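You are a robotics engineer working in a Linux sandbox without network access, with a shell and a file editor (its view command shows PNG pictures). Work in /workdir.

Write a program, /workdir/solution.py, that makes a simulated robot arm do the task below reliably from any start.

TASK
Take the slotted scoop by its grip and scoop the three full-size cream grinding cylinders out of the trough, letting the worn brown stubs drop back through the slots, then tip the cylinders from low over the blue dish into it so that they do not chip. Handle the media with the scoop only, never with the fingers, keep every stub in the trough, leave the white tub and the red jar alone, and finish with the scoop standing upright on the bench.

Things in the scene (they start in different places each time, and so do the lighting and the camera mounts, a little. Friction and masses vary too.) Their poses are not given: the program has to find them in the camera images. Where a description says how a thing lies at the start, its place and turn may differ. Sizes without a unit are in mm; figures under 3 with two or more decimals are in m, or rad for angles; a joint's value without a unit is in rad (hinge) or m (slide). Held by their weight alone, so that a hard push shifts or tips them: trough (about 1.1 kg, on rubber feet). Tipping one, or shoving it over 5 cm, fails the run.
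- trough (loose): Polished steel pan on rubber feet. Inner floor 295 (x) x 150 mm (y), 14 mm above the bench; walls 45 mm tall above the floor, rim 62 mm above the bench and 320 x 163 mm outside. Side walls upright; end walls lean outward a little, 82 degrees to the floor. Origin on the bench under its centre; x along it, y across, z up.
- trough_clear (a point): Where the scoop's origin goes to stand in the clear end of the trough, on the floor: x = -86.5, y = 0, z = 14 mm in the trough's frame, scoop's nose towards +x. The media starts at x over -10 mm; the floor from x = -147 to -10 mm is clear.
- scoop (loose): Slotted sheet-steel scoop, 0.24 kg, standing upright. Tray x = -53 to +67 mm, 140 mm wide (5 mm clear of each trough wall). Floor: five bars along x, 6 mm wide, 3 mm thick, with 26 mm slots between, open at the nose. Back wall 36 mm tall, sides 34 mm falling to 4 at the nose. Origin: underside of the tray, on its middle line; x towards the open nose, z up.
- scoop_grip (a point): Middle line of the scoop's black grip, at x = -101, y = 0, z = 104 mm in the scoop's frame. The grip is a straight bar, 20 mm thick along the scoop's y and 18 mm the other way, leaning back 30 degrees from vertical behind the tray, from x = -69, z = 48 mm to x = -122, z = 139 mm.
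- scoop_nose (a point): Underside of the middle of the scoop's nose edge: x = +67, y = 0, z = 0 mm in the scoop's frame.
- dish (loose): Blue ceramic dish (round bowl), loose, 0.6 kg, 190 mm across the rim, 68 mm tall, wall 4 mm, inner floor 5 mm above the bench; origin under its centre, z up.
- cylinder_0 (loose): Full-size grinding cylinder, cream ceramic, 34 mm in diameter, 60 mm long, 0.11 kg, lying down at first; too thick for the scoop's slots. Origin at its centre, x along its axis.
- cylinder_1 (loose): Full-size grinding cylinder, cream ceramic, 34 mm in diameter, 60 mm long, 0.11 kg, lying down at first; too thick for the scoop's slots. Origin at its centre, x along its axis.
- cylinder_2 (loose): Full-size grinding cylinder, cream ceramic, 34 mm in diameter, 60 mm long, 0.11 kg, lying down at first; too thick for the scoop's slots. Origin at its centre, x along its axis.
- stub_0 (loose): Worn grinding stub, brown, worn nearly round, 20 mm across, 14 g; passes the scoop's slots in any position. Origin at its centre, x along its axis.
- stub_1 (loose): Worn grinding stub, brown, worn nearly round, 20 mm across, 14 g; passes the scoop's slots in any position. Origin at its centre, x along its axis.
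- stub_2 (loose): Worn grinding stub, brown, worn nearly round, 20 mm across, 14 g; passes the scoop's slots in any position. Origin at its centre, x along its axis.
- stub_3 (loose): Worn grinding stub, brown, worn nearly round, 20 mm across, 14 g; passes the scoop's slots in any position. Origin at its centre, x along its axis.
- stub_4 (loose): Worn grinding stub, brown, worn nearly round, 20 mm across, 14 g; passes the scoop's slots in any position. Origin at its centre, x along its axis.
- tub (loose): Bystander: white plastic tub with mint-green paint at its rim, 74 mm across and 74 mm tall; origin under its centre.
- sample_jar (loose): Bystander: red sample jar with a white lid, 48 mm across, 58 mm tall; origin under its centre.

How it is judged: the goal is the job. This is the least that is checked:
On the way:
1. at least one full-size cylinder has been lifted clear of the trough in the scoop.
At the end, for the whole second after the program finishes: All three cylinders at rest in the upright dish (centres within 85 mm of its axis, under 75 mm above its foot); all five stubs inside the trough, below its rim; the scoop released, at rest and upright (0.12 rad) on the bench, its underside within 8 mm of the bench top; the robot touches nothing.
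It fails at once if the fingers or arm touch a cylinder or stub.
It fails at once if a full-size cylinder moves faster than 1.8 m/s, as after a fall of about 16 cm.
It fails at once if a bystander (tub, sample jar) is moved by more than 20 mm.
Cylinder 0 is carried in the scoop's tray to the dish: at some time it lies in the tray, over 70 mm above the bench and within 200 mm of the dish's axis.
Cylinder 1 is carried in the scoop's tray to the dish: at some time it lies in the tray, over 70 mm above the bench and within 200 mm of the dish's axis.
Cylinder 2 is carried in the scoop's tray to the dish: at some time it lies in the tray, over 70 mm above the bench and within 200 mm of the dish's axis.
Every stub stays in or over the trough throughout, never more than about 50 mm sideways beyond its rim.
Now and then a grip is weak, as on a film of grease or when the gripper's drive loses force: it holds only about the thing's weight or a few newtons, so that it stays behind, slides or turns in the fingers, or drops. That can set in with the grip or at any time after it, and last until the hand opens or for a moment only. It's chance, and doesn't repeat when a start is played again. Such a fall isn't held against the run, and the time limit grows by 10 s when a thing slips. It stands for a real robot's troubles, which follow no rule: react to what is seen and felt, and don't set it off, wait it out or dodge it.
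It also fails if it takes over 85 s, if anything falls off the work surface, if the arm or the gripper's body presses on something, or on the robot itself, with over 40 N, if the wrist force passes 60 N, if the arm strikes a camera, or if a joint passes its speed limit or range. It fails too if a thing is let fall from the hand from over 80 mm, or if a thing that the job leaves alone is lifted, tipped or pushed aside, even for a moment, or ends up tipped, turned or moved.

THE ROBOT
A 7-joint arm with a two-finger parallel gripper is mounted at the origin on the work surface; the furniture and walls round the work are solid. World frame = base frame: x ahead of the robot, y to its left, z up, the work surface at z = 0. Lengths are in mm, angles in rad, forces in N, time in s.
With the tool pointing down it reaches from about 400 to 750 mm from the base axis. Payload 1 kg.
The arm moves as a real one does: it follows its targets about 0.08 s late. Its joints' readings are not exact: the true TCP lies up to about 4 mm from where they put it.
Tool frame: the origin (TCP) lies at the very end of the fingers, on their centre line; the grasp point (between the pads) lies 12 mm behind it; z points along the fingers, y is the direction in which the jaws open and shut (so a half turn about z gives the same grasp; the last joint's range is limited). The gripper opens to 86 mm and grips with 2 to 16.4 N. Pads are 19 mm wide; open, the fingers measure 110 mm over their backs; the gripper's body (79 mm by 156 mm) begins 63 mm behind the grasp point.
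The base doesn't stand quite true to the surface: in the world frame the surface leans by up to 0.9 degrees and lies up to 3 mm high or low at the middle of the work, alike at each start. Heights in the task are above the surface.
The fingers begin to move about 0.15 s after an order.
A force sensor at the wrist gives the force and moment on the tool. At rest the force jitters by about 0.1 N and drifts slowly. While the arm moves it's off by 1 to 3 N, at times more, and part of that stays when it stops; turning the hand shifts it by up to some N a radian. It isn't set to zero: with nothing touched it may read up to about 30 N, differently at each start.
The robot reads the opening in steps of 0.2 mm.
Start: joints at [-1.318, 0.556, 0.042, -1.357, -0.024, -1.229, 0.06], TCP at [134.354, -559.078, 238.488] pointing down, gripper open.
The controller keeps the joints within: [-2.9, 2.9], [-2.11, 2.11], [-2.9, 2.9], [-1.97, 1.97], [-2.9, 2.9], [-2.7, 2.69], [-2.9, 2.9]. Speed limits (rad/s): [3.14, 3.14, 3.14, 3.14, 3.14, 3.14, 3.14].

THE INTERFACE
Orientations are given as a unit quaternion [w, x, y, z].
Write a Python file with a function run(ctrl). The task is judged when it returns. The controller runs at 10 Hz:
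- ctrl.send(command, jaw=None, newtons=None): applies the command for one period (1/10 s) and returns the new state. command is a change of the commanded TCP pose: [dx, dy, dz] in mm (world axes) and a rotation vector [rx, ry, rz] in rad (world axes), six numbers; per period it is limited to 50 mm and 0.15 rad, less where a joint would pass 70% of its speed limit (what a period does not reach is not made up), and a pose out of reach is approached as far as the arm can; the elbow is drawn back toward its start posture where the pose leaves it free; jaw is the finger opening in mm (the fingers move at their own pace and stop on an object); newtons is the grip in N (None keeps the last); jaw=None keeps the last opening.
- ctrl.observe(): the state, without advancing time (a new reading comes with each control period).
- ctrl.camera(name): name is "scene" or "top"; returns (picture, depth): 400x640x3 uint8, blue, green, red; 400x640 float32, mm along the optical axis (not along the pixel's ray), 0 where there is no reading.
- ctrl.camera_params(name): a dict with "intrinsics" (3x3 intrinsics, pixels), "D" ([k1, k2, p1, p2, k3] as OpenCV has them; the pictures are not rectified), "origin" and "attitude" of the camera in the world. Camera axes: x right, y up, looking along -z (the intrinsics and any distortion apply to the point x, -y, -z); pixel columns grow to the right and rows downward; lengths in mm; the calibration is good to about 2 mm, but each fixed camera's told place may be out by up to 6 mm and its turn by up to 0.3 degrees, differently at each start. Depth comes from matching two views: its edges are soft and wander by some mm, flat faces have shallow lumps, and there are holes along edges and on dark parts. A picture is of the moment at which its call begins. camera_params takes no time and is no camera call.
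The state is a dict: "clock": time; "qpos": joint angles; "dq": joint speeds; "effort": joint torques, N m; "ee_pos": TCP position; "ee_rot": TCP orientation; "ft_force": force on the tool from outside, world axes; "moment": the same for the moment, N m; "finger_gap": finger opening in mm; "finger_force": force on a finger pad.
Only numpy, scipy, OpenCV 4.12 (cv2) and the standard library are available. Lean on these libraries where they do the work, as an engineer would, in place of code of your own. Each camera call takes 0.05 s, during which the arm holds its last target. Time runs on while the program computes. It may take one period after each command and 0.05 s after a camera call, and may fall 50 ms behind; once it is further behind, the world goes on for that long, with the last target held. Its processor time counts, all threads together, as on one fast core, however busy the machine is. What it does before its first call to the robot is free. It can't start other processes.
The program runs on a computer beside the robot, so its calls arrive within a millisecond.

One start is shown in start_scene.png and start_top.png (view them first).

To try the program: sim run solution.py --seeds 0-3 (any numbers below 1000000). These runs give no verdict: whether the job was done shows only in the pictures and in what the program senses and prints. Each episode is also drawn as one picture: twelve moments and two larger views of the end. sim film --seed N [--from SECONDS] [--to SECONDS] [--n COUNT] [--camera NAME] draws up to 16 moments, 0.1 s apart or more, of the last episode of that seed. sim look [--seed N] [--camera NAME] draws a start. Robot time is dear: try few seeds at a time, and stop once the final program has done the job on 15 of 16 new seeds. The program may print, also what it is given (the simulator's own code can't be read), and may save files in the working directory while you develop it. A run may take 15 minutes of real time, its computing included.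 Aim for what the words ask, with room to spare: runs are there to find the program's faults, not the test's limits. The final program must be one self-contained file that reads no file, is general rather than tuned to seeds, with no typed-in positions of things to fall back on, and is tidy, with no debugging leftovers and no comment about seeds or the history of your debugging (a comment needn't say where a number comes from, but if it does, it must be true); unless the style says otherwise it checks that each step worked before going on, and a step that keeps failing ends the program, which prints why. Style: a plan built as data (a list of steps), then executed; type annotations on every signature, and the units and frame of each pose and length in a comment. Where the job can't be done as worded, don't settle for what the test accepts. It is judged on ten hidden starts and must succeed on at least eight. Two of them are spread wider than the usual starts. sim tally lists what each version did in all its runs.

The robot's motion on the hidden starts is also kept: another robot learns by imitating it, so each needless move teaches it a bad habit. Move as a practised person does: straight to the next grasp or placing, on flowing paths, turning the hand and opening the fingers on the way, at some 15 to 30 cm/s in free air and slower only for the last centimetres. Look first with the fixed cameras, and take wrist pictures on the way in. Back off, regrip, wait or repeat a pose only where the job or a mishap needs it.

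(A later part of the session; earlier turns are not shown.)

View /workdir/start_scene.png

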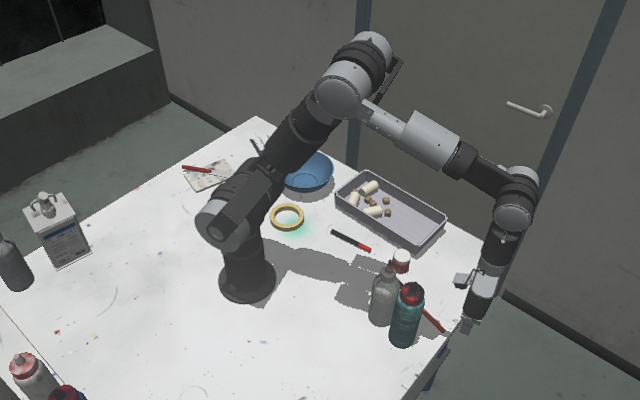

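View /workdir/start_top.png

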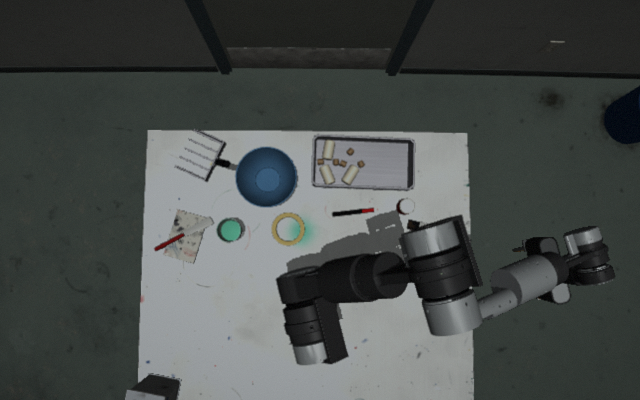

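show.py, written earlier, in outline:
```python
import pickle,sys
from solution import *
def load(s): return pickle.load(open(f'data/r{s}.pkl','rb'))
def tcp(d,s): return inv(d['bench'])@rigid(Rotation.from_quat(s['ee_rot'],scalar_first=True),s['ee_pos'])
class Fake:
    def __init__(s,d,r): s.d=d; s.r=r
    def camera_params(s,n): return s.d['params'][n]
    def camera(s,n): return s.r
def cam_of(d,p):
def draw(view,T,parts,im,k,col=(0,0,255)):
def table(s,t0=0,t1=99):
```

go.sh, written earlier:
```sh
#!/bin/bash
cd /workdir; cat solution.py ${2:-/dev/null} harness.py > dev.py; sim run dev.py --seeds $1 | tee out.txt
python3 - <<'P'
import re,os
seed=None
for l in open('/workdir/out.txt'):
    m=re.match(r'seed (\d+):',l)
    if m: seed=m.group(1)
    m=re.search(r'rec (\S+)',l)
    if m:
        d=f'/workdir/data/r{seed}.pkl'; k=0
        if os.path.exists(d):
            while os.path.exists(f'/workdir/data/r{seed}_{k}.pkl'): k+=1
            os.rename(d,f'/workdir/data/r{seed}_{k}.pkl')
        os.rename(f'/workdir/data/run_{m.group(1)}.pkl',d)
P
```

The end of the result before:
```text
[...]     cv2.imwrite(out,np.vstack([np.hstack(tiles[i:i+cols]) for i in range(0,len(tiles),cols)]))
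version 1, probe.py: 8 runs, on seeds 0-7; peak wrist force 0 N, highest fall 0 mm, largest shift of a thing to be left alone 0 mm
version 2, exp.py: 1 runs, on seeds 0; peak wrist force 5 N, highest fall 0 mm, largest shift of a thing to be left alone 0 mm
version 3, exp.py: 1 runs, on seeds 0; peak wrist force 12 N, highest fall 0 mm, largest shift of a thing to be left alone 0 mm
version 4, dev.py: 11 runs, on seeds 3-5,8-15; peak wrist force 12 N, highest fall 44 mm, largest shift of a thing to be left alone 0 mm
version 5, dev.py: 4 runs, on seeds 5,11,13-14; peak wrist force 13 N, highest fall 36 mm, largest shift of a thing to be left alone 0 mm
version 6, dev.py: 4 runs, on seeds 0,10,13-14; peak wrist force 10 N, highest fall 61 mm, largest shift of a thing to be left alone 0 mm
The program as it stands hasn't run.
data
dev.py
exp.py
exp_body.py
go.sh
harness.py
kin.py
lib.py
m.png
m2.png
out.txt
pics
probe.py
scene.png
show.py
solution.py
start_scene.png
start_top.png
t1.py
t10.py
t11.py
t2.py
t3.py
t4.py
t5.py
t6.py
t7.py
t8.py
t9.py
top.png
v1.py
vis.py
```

```bash
cd /workdir && sed -n 284,560p solution.py
```

```bash
cd /workdir && sed -n 560,792p solution.py
```

```bash
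cd /workdir && ./go.sh 14,13 && python3 -c "
from show import *
sheet([14,13],cols=5,only=['sift','tip','final'])"
```

```text
    plan = np.stack([*np.meshgrid(xs, ys), np.full((len(ys), len(xs)), 45.0)], -1)
    z = cv2.remap(cloud[..., 2].astype(np.float32), cam.project(plan).astype(np.float32), None,
                  cv2.INTER_NEAREST)
    plateau = np.where(z < 75, np.clip((z - 7) / 7, -1, 1), -0.3).astype(np.float32)
    matches = []
    for degrees in range(0, 180, 3):
        template = np.zeros((71, 71), np.float32)
        for margin, value in ((40, -1), (0, 1)):
            size = (np.array([316, 160]) + margin) / cell - 1
            corners = cv2.boxPoints(((35, 35), size, degrees))
            cv2.fillConvexPoly(template, (corners * 16).astype(np.int32), value, shift=4)
        _, match, _, (i, j) = cv2.minMaxLoc(cv2.matchTemplate(plateau, template, cv2.TM_CCORR))
        matches.append((match, xs[i + 35], ys[j + 35], np.radians(degrees)))
    fits = [fit_trough(cam, pose((x, y, 0), yaw)) for _, x, y, yaw in sorted(matches)[-2:]]
    trough, score = fits[np.argmax([score for _, score in fits])]
    window, points = cam.around(trough, TROUGH_INSIDE)
    stubs = points[cam.brown(window) & TROUGH_INSIDE.holds(points)]
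    if score < 0.18 or not len(stubs):
        raise Failed("the trough with its media is not in sight")
    return trough if np.median(stubs[:, 0]) > 0 else trough @ pose(yaw=np.pi)


def blue_mask(bgr: Array) -> Array:
    hsv = cv2.cvtColor(cv2.GaussianBlur(bgr, (0, 0), 0.7), cv2.COLOR_BGR2HSV)
    return cv2.inRange(hsv, (95, 70, 15), (120, 255, 255))


def find_dish(cam: Camera) -> Array:
    """Foot (mm) of the dish: the blue outline that best fits its rim."""
    def off_rim(centre: Array, outline: Array) -> Array:
        return norm(outline - centre, axis=1) - DISH_RIM_RADIUS

    dish, support = None, 60  # pixels on the rim
    for contour in cv2.findContours(blue_mask(cam.bgr), cv2.RETR_EXTERNAL, cv2.CHAIN_APPROX_NONE)[0]:
        if len(contour) > support:
            outline = cam.at_height(contour[:, 0], DISH_RIM_Z)[:, :2]
            fit = optimize.least_squares(off_rim, outline.mean(0), loss="cauchy", f_scale=3,
                                         args=(outline,))
            on_rim = np.sum(np.abs(fit.fun) < 5)
            if on_rim > support:
                dish, support = np.r_[fit.x, 0], on_rim
    if dish is None:
        raise Failed("the dish is not in sight")
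    return dish


def black_mask(cam: Camera, cloud: Array) -> Array:
    """Pixels as dark as the scoop's grip that lie neither flat on the bench nor up on the arm."""
    z = cloud[..., 2]
    black = (cam.grey < 0.25 * np.median(cam.grey[np.abs(z) < 8])) & ~(z < 15) & ~(z > 220)
    return ndimage.binary_opening(ndimage.binary_closing(black), np.ones((3, 3)))


def find_scoop(cam: Camera, cloud: Array) -> Pose:
    """The scoop standing on the bench: every heading is tried round each grip-sized black spot."""
    labels, _ = ndimage.label(black_mask(cam, cloud))
    yaws = Rotation.from_euler("z", np.arange(0, 2 * np.pi, 0.1)[:, None])
    guesses = [np.empty((0, 4, 4))]
    for label, window in enumerate(ndimage.find_objects(labels), 1):
        spot = np.argwhere(labels[window] == label) + (window[0].start, window[1].start)
        if 25 < len(spot) < 500:
            middle = cam.at_height(spot.mean(0)[::-1], GRIP_MIDDLE[2])
            guesses.append(rigid(yaws, middle) @ pose(-GRIP_MIDDLE))
    guesses = np.concatenate(guesses)
    if len(guesses):
        best = guesses[np.argsort(cam.contrast(guesses, SCOOP_PARTS, 1.5))[-4:]]
        fits = [fit_upright(cam, T, SCOOP_PARTS, 9, 0.1) for T in best]
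        scoop, score = fits[np.argmax([score for _, score in fits])]
        if score > 0.2:
            return scoop
    raise Failed("no upright scoop is in sight")


def find_fallen_scoop(cams: Sequence[Camera], last: Pose) -> Pose:
    """The scoop somewhere near its last known pose, upright or leaning on something."""
    rng = np.random.default_rng(0)

    def poses_of(rows: Array) -> Array:
        """Rows of the grip's middle (mm) and yaw, pitch and roll (rad), as scoop poses."""
        return rigid(Rotation.from_euler("ZYX", rows[:, 3:]), rows[:, :3]) @ pose(-GRIP_MIDDLE)

    def scores_of(rows: Array, reach: float) -> Array:
        return np.mean([cam.contrast(poses_of(rows), SCOOP_PARTS, reach) for cam in cams], axis=0)

    def search(heights: Array, tilts: Array, spread: Array) -> tuple[Array, float]:
        """Draw poses with the grip on a black pixel, then climb from the best of them."""
        middles = cams[0].at_height(rng.choice(black, len(heights)), heights[:, None])
        rows = np.c_[middles, rng.normal(heading(last), 0.25, len(heights)), tilts]
        rows = rows[np.argsort(scores_of(rows, 1.8))[-10:]]
        for shrink in 0.75 ** np.arange(9):
            tries = rows[:, None] + rng.normal(size=(len(rows), 70, 6)) * spread * shrink
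            tries[:, 0] = rows
            scores = scores_of(tries.reshape(-1, 6), max(0.8, 1.6 * shrink)).reshape(len(rows), -1)
            rows = tries[np.arange(len(rows)), scores.argmax(1)]
        return rows[scores.max(1).argmax()], float(scores.max())

    black = np.argwhere(black_mask(cams[0], cams[0].cloud()))[:, ::-1]
    black = black[norm(cams[0].at_height(black, 110) - apply(last, GRIP_MIDDLE), axis=1) < 220]
    if not len(black):
        raise Failed("the scoop's grip is not in sight")
    upright, upright_score = search(GRIP_MIDDLE[2] + rng.choice([0, FLOOR_Z], 3000),
                                    np.zeros((3000, 2)), np.array([5, 5, 0, 0.06, 0, 0]))
    leaning, leaning_score = search(rng.uniform(60, 200, 9000),
                                    rng.normal((0.15, 0), (0.4, 0.15), (9000, 2)),
                                    np.array([5, 5, 6, 0.07, 0.08, 0.07]))
    if max(upright_score, leaning_score) < 0.17:
        raise Failed("the scoop is not in sight")
    return poses_of(np.array([leaning if leaning_score > upright_score + 0.03 else upright]))[0]


def carries_stub(cams: Sequence[Camera], scoop: Pose) -> bool:
    """Whether brown shows at the height of the raised tray, not on the floor below it:
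    as a clear spot in one camera, or as a glimpse at the same place in both."""
    glimpses = []  # mm, scoop frame
    for cam in cams:
        window, points = cam.around(scoop, TRAY_STUBS)
        labels, count = ndimage.label(cam.brown(window) & np.isfinite(points[..., 2]), np.ones((3, 3)))
        spots = [points[labels == label] for label in range(1, count + 1)]
        spots = [spot for spot in spots if TRAY_STUBS.holds(np.median(spot, axis=0))]
        if any(len(spot) >= 12 for spot in spots):
            return True
        glimpses.append([np.median(spot, axis=0) for spot in spots])
    return any(norm(a - b) < 18 for a, b in itertools.product(*glimpses))


class BenchMap:
    """Where on the bench the scoop can stand, from the first look."""

    def __init__(self, cloud: Array, scoop: Pose, dish: Array) -> None:
        z = cloud[..., 2]
        things = cloud[(z > 25) & (z < 200)]
        self.things = cKDTree(things[~SCOOP_BULK.holds(apply(inv(scoop), things)), :2])
        self.bench = cKDTree(cloud[(np.abs(z) < 12) & (norm(cloud - dish, axis=2) > DISH_RIM_RADIUS), :2])

    def shows_stray(self, cam: Camera, scoop: Pose) -> bool:
        """Whether the latest picture has a cylinder-sized thing on the bench that the first had not."""
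        cloud = cam.cloud()
        low = (cloud[..., 2] > 22) & (cloud[..., 2] < 42)
        points = cloud[low]
        low[low] = ((self.things.query(points[:, :2])[0] > 25) & (self.bench.query(points[:, :2])[0] < 4)
                    & ~SCOOP_BULK.holds(apply(inv(scoop), points)))
        return ndimage.binary_erosion(low, np.ones((3, 3))).sum() > CYLINDER_PIXELS

    def is_free(self, scoop: Pose) -> bool:
        feet = apply(scoop, grid((-45, 45), (-45, 45), [0]))[:, :2]
        room = self.things.query(apply(scoop, FOOTPRINT)[:, :2])[0].min()  # mm
        return room > 16 and self.bench.query(feet)[0].max() < 12


# ---------------------------------------------------------------------------- the arm

SHOULDER = np.array([0.0, 0, 282])     # mm, bench frame
WRIST = np.array([0.0, 0, -309])       # mm, tool frame
SENSOR = np.array([0.0, 0, -150])      # mm, tool frame: about where the moments are taken
NEAR_REACH, FAR_REACH = 464.0, 790.0   # mm from shoulder to wrist, inside the elbow's range
SMOOTHING = np.array([1, 2, 3, 2, 1]) / 9
JAW_OPEN, JAW_EASED = 46.0, 32.0       # mm
GRIP_FORCE = 16.4                      # N


def tool() -> Pose:
    """The TCP in the tool frame."""
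    return np.eye(4)


def crossing() -> Pose:
    """Where the fingers' line crosses the grip's, in the tool frame."""
    return pose((0, 0, -28))


def reachable(tcp: Pose) -> bool:
    return NEAR_REACH <= norm(apply(tcp, WRIST) - SHOULDER) <= FAR_REACH


def into_reach(tcp: Pose) -> Pose:
    """The TCP pose, moved to or from the base as far as the elbow needs."""
    wrist = apply(tcp, WRIST) - SHOULDER
    limits = np.sqrt(np.maximum(np.square([NEAR_REACH - 2, FAR_REACH + 8]) - wrist[2] ** 2, 0))
    radius = norm(wrist[:2])
    return pose([*(wrist[:2] * (np.clip(radius, *limits) / radius - 1)), 0]) @ tcp


@dataclass(frozen=True)
class Leg:
    """A straight piece of a path."""
    to: Pose                # bench frame
    speed: float            # mm/s
    turn_rate: float = 0.9  # rad/s


class Arm:
    """Follows paths with their corners rounded, and watches the grip and the wrist force."""

    def __init__(self, ctrl: Any, bench: Pose) -> None:
        self.ctrl, self.bench = ctrl, bench
        self.state = ctrl.observe()
        self.target = self.tcp
        self.goals = deque([self.target] * len(SMOOTHING), len(SMOOTHING))
        self.trim = np.zeros(6)  # mm and rad: works off the steady following error
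        self.usual_force = self.wrench[0]
        self.jaw = JAW_OPEN
        self.holding = False

    @property
    def tcp(self) -> Pose:
        rot = Rotation.from_quat(self.state["ee_rot"], scalar_first=True)
        return inv(self.bench) @ rigid(rot, self.state["ee_pos"])

    @property
    def wrench(self) -> Array:
        """Force (N) and moment (N m) on the tool, one to a row; the sensor's zero is arbitrary."""
        return np.array([self.state["ft_force"], self.state["moment"]])

    def grip_is_firm(self) -> bool:
        return 15 < self.state["finger_gap"] < 24 and self.state["finger_force"] > 0.5 * GRIP_FORCE

    def jaws_are_clear(self) -> bool:
        return self.state["finger_gap"] > self.jaw - 10

    def tick(self, goal: Pose) -> None:
        """One control period towards a TCP goal."""
        self.goals.append(goal)
        goals = np.array(self.goals)
        target = rigid(Rotation.from_matrix(goals[:, :3, :3]).mean(SMOOTHING),
                       SMOOTHING @ goals[:, :3, 3])
        step = twist(self.target, target)
        command = (step + self.trim).reshape(2, 3) @ self.bench[:3, :3].T
        self.state = self.ctrl.send(command.ravel(), self.jaw, GRIP_FORCE)
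        self.target = target
        gain = 0.18 if norm(step[:3]) < 9 else 0.08
        self.trim = gain * (twist(self.tcp, target) - 0.66 * step)  # the arm lags by 0.66 steps
        surprise = self.wrench[0] - self.usual_force
        self.usual_force = self.usual_force + 0.15 * surprise
        if self.holding and not self.grip_is_firm():
            self.halt()
            raise Slipped("the grip gave way")
        if norm(surprise) > 16:
            self.halt()
            self.usual_force = self.wrench[0]
            raise Slipped("the hand or the scoop struck something")

    def halt(self) -> None:
        self.goals.extend([self.tcp] * len(SMOOTHING))
        self.trim[:] = 0

    def move(self, frame: Callable[[], Pose], legs: Sequence[Leg], until: Callable[[], bool] | None = None,
             settle: bool = False) -> bool:
        """Lead a frame (given in the tool frame) along the legs; True if `until` stopped it.
        Unless told to settle, it returns still moving, so that the next move flows on from it."""
        if not legs:
            return False
        poses = np.array([self.goals[-1] @ frame()] + [leg.to for leg in legs])
        times = [0.0]
        for start, leg in zip(poses, legs):
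            shift, turn = norm(twist(start, leg.to).reshape(2, 3), axis=1)
            times.append(times[-1] + max(shift / leg.speed, turn / leg.turn_rate, 0.01))
        moments = np.linspace(0, times[-1], max(1, round(times[-1] * 10)) + 1)[1:]
        if settle:
            moments = np.r_[moments, [times[-1]] * (len(SMOOTHING) - 1)]
        path = rigid(Slerp(times, Rotation.from_matrix(poses[:, :3, :3]))(moments),
                     np.transpose([np.interp(moments, times, axis) for axis in poses[:, :3, 3].T]))
        for T in path:
            self.tick(into_reach(T @ inv(frame())))
            if until is not None and until():
                self.halt()
                return True
        return False

    def wait(self, periods: int, until: Callable[[], bool] | None = None) -> bool:
        """Keep the goal; True if `until` ended the wait."""
        for _ in range(periods):
            self.tick(self.goals[-1])
            if until is not None and until():
                return True
        return False

    def swing(self, tcp: Pose, speed: float) -> list[Leg]:
```

```text
    def swing(self, tcp: Pose, speed: float) -> list[Leg]:
        """Legs on an arc round the base to a TCP pose, turning the hand on the way."""
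        ends = np.array([self.goals[-1], tcp])
        x, y, z = ends[:, :3, 3].T
        share = np.linspace(0, 1, 7)[1:]
        radius, angle, z = (np.interp(share, (0, 1), v) for v in (np.hypot(x, y), np.arctan2(y, x), z))
        turns = Slerp((0, 1), Rotation.from_matrix(ends[:, :3, :3]))(share)
        return [Leg(T, speed) for T in rigid(turns, np.c_[radius * np.cos(angle), radius * np.sin(angle), z])]


def grip_pose(lean: float) -> Pose:
    """The TCP in the scoop frame: fingers 66 mm down the grip, jaws on its front and back,
    and the wrist leant to the scoop's right by lean (rad) about the jaws' line of travel."""
    right = np.array([0.0, -1, 0])
    axes = Rotation.from_matrix(np.c_[right, np.cross(GRIP_DOWN, right), GRIP_DOWN])
    return rigid(axes, GRIP_TOP + 38 * GRIP_DOWN) @ pose(pitch=-lean) @ inv(crossing())


def least_lean(scoop: Pose, limit: float) -> float:
    """The smallest lean (rad), if possible not over limit (rad), at which the arm reaches the
    grip of a scoop at this pose."""
    leans = np.arange(-0.8, 0.8, 0.02)
    for lean in leans[np.lexsort((np.abs(leans), leans > limit))]:
        if reachable(scoop @ grip_pose(lean)):
            return float(lean)
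    raise Failed("the scoop's grip is out of reach")


# ---------------------------------------------------------------------------- the job

MAX_LEAN = 0.28        # rad: leant further, a loaded scoop may turn in the fingers
CARRY_Z = 98.0         # mm: height of the empty scoop's nose over the bench, clear of all on it
LOADED_Z = 124.0       # mm: the same with a load, the heel then hanging lower than the nose
LOADED_PITCH = -0.3    # rad: nose up, so that the load stays in
DROOP = 0.06           # rad the loaded scoop sags for each mm by which it pries the jaws apart
SNUG_GAP = 18.3        # mm: jaw gap up to which the grip lies flat on the pads


class Job:
    """What is known of the scene, and the steps that act on it."""

    def __init__(self, ctrl: Any) -> None:
        self.cams = self.top, self.side = Camera(ctrl, "top"), Camera(ctrl, "scene")
        planes = [bench_plane(cam) for cam in self.cams]
        for cam, plane in zip(self.cams, planes):
            cam.pose = inv(bench_pose(plane)) @ cam.pose
        self.arm = Arm(ctrl, bench_pose(np.mean(planes, axis=0) * (1, 1, 0)))
        self.trough = self.home = self.scoop = np.eye(4)  # scoop: where it was last seen or left
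        self.dish = np.zeros(3)                           # mm
        self.map: BenchMap | None = None
        self.lean = 0.0           # rad, see grip_pose
        self.entry_x = ENTRY_X    # mm, trough frame
        self.lane_y = 0.0         # mm, trough frame: the line the nose is led along
        self.floor_z = FLOOR_Z    # mm, trough frame: the floor as the nose felt it
        self.wall_x = END_X       # mm, trough frame: the end wall as the nose felt it
        self.lost = self.in_trough = self.loaded = self.sifted = self.parked = False
        self.cylinders_left = True

    # ---- where things are

    def nose(self) -> Pose:
        """The nose frame in the tool frame, allowing for the sag under a load."""
        pried = np.clip(self.arm.state["finger_gap"] - SNUG_GAP, 0, 3.5) if self.loaded else 0  # mm
        hinge = pose(GRIP_TOP + 54 * GRIP_DOWN)  # scoop frame: between the pads
        return inv(grip_pose(self.lean)) @ hinge @ pose(pitch=DROOP * pried) @ inv(hinge) @ NOSE

    @property
    def held_scoop(self) -> Pose:
        return self.arm.tcp @ self.nose() @ inv(NOSE)

    @property
    def nose_in_trough(self) -> Array:
        """Position (mm) of the held scoop's nose in the trough frame."""
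        return (inv(self.trough) @ self.arm.tcp @ self.nose())[:3, 3]

    def in_lane(self, x: float, z: float, pitch: float, roll: float = 0.0) -> Pose:
        """Nose pose at x and z (mm, trough frame), heading along the trough."""
        return self.trough @ pose((x, self.lane_y, z), pitch=pitch, roll=roll)

    def pitch_needed(self, x: float, z: float, least: float) -> float:
        """Least nose-down pitch (rad), with the nose at x and z (mm, trough frame), at which the
        scoop clears the trough's near end and the arm reaches."""
        for pitch in np.arange(least, 1.0, 0.02):
            under = apply(pose((x, 0, z), pitch=pitch) @ inv(NOSE), UNDERSIDE)
            fouls = np.any((under[:, 0] < -END_X + 3) & (under[:, 2] < RIM_Z + 8))
            if not fouls and reachable(self.in_lane(x, z, pitch) @ inv(self.nose())):
                break
        return float(pitch)

    def lean_limit(self) -> float:
        """The greatest lean (rad) at which a load can be lifted out of the trough."""
        lifted = self.trough @ pose((END_X, 0, 110), pitch=-0.47) @ inv(NOSE)
        for lean in np.arange(MAX_LEAN, -MAX_LEAN, -0.02):
            if reachable(lifted @ grip_pose(lean)):
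                break
        return float(lean) + 0.001

    def standing_place(self, near: Pose, suits: Callable[[Pose], bool]) -> Pose | None:
        """The free scoop pose on the bench that is closest to `near` and suits the caller."""
        offsets = grid(*[np.linspace(-45, 45, 7)] * 2, np.linspace(-0.2, 0.9, 12))  # mm, mm, rad
        places = rigid(Rotation.from_euler("z", heading(near) + offsets[:, 2:]),
                       (near[:3, 3] + offsets) * (1, 1, 0))
        for place in places[np.argsort(norm(offsets * (1, 1, 70), axis=1))]:
            if suits(place) and self.map.is_free(place):
                return place
        return None

    def look(self) -> None:
        for cam in self.cams:
            cam.look()

    # ---- movements that several steps share

    def close_jaws(self) -> None:
        arm = self.arm
        for _ in range(2):
            arm.jaw = 0.0
            if arm.wait(8, arm.grip_is_firm):
                arm.holding = True
                arm.wait(1)
                return
            self.open_jaws(JAW_EASED)
        raise Slipped("the jaws did not close firmly on the grip")

    def open_jaws(self, gap: float) -> None:
        """Let go, opening to gap (mm)."""
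        self.arm.holding, self.arm.jaw = False, gap
        self.arm.wait(1)
        self.arm.wait(8, self.arm.jaws_are_clear)

    def stand(self, place: Pose) -> None:
        """Lower the held scoop, from just above a place, until the whole tray bears on it."""
        arm, rest = self.arm, self.arm.wrench[0, 2]

        def bears() -> bool:
            height = self.held_scoop[2, 3] - place[2, 3]  # mm
            return arm.wrench[0, 2] - rest > (2.5 if height < 5 else 8)

        if not arm.move(self.nose, [Leg(raised(place @ NOSE, -10), 28)], bears, settle=True):
            raise Slipped("the scoop did not meet the bench")
        self.scoop = place

    def withdraw(self) -> None:
        """Draw the open fingers off the grip."""
        self.arm.move(tool, [Leg(self.arm.goals[-1] @ pose((0, 0, -105)), 200)], settle=True)

    def rise(self, z: float, pitch: float) -> list[Leg]:
        """Legs that lift the nose straight up to z (mm) and bring the tray to a pitch (rad)."""
        nose = self.arm.goals[-1] @ self.nose()
        x, y, now = nose[:3, 3]
        if now > z - 15:
            return []
        return [Leg(raised(nose, 12), 90), Leg(pose((x, y, z), heading(nose), pitch), 190, 0.6)]

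    # ---- the steps

    def survey(self) -> None:
        """Find everything from above; the two cameras' errors are averaged on the trough."""
        trough = find_trough(self.top, self.top.cloud())
        second, score = fit_trough(self.side, trough)
        half = (second[:3, 3] - trough[:3, 3]) / 2 if score > 0.2 else np.zeros(3)  # mm
        self.top.pose, self.side.pose = pose(half) @ self.top.pose, pose(-half) @ self.side.pose
        self.trough = pose(half) @ trough
        self.dish = find_dish(self.top)
        cloud = self.top.cloud()
        self.home = self.scoop = find_scoop(self.top, cloud)
        self.map = BenchMap(cloud, self.home, self.dish)

    def recover(self) -> None:
        """After a slip: let the scoop down, let go of it, and find how it has come to lie."""
        arm = self.arm
        if arm.holding:
            arm.holding = False
            arm.wait(3)
            if arm.grip_is_firm() and self.loaded and not self.in_trough:
                arm.holding, self.lost = True, False
                return
            if arm.grip_is_firm() and not self.in_trough:
                place = self.home @ NOSE
                arm.move(self.nose, self.rise(CARRY_Z + 30, 0.0) + [Leg(raised(place, CARRY_Z + 30), 200),
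                                                                    Leg(raised(place, 60), 120)], settle=True)
            if arm.state["finger_gap"] > 10:
                self.let_down()
            self.scoop = self.held_scoop
            self.open_jaws(60)
            self.withdraw()
        else:
            arm.jaw = 60.0
            x, y, _ = self.scoop[:3, 3]
            behind = pose((x, y, 120), heading(self.scoop)) @ pose((-130, 0, 0)) @ grip_pose(0.0)
            arm.move(tool, [Leg(arm.goals[-1] @ pose((0, 0, -60)), 150), Leg(behind, 200)], settle=True)
        self.look()
        self.scoop = find_fallen_scoop(self.cams, self.scoop)
        within = inv(self.trough) @ self.scoop @ NOSE
        self.in_trough = bool(TROUGH_INSIDE.holds(within[:3, 3] - (12, 0, 0)) and within[2, 3] < 30
                              and abs(heading(within)) < 0.15)
        self.loaded = sum(len(cam.points_in(self.scoop, TRAY_CYLINDERS)) for cam in self.cams) > 90  # pixels
        self.floor_z, self.lane_y = FLOOR_Z, 0.0
        self.lost = self.sifted = self.parked = False

    def let_down(self) -> None:
        """Lower a scoop that hangs in the fingers until something bears it."""
        arm, rest = self.arm, self.arm.wrench[0, 2]

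        def borne() -> bool:
            return arm.wrench[0, 2] - rest > 4 or arm.state["finger_gap"] < 10

        drop = self.held_scoop[2, 3] - (FLOOR_Z if self.in_trough else 0)  # mm
        if drop > 5:
            arm.move(tool, [Leg(raised(arm.goals[-1], -drop), 50)], borne, settle=True)

    def grasp(self) -> None:
        """Swing to the scoop and come down its grip with the jaws astride it."""
        arm = self.arm
        self.lean = least_lean(self.scoop, self.lean_limit() if self.cylinders_left else MAX_LEAN)
        tcp = self.scoop @ grip_pose(self.lean)
        arm.jaw = JAW_OPEN
        arm.move(tool, arm.swing(tcp @ pose((0, 0, -110)), 270))
        rest = arm.wrench[0]

        def blocked() -> bool:
            return (arm.wrench[0] - rest) @ tcp[:3, 2] < -9

        if arm.move(tool, [Leg(tcp @ pose((0, 0, -30)), 150), Leg(tcp, 90)], blocked, settle=True):
            raise Slipped("a finger landed on the scoop")
        self.close_jaws()

    def grip_is_awkward(self) -> bool:
        """Whether the hand leans too far to carry a load, or to reach the trough with it."""
        on_bench = self.scoop[2, 3] < 2 and norm(twist(self.scoop, self.held_scoop)[:3]) < 10
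        return self.must_enter() and on_bench and self.lean > self.lean_limit()

    def straighten(self) -> None:
```

```text
seed 14: ran (28.25 s, 1.55 s of it while the program computed)
  peaks : {'wrist_N': 7.49, 'joint_speed': 0.39}
    Done: the load is in the dish and the scoop stands on the bench.
    lean -0.02 floor 13.2 wall 144.0 lane 0.0 rec 1968_221_13884 gap 17.9..19.8 q4 -1.85..-0.56 q7 -0.86..0.42 q3 -0.02..0.54
seed 13: ran (28.17 s, 0.38 s of it while the program computed)
  peaks : {'wrist_N': 9.11, 'joint_speed': 0.52}
    Done: the load is in the dish and the scoop stands on the bench.
    lean 0.06 floor 17.5 wall 147.0 lane 0.0 rec 2208_124_13970 gap 17.9..19.1 q4 -1.92..-0.93 q7 -0.73..0.88 q3 -0.05..0.41
2 run
```

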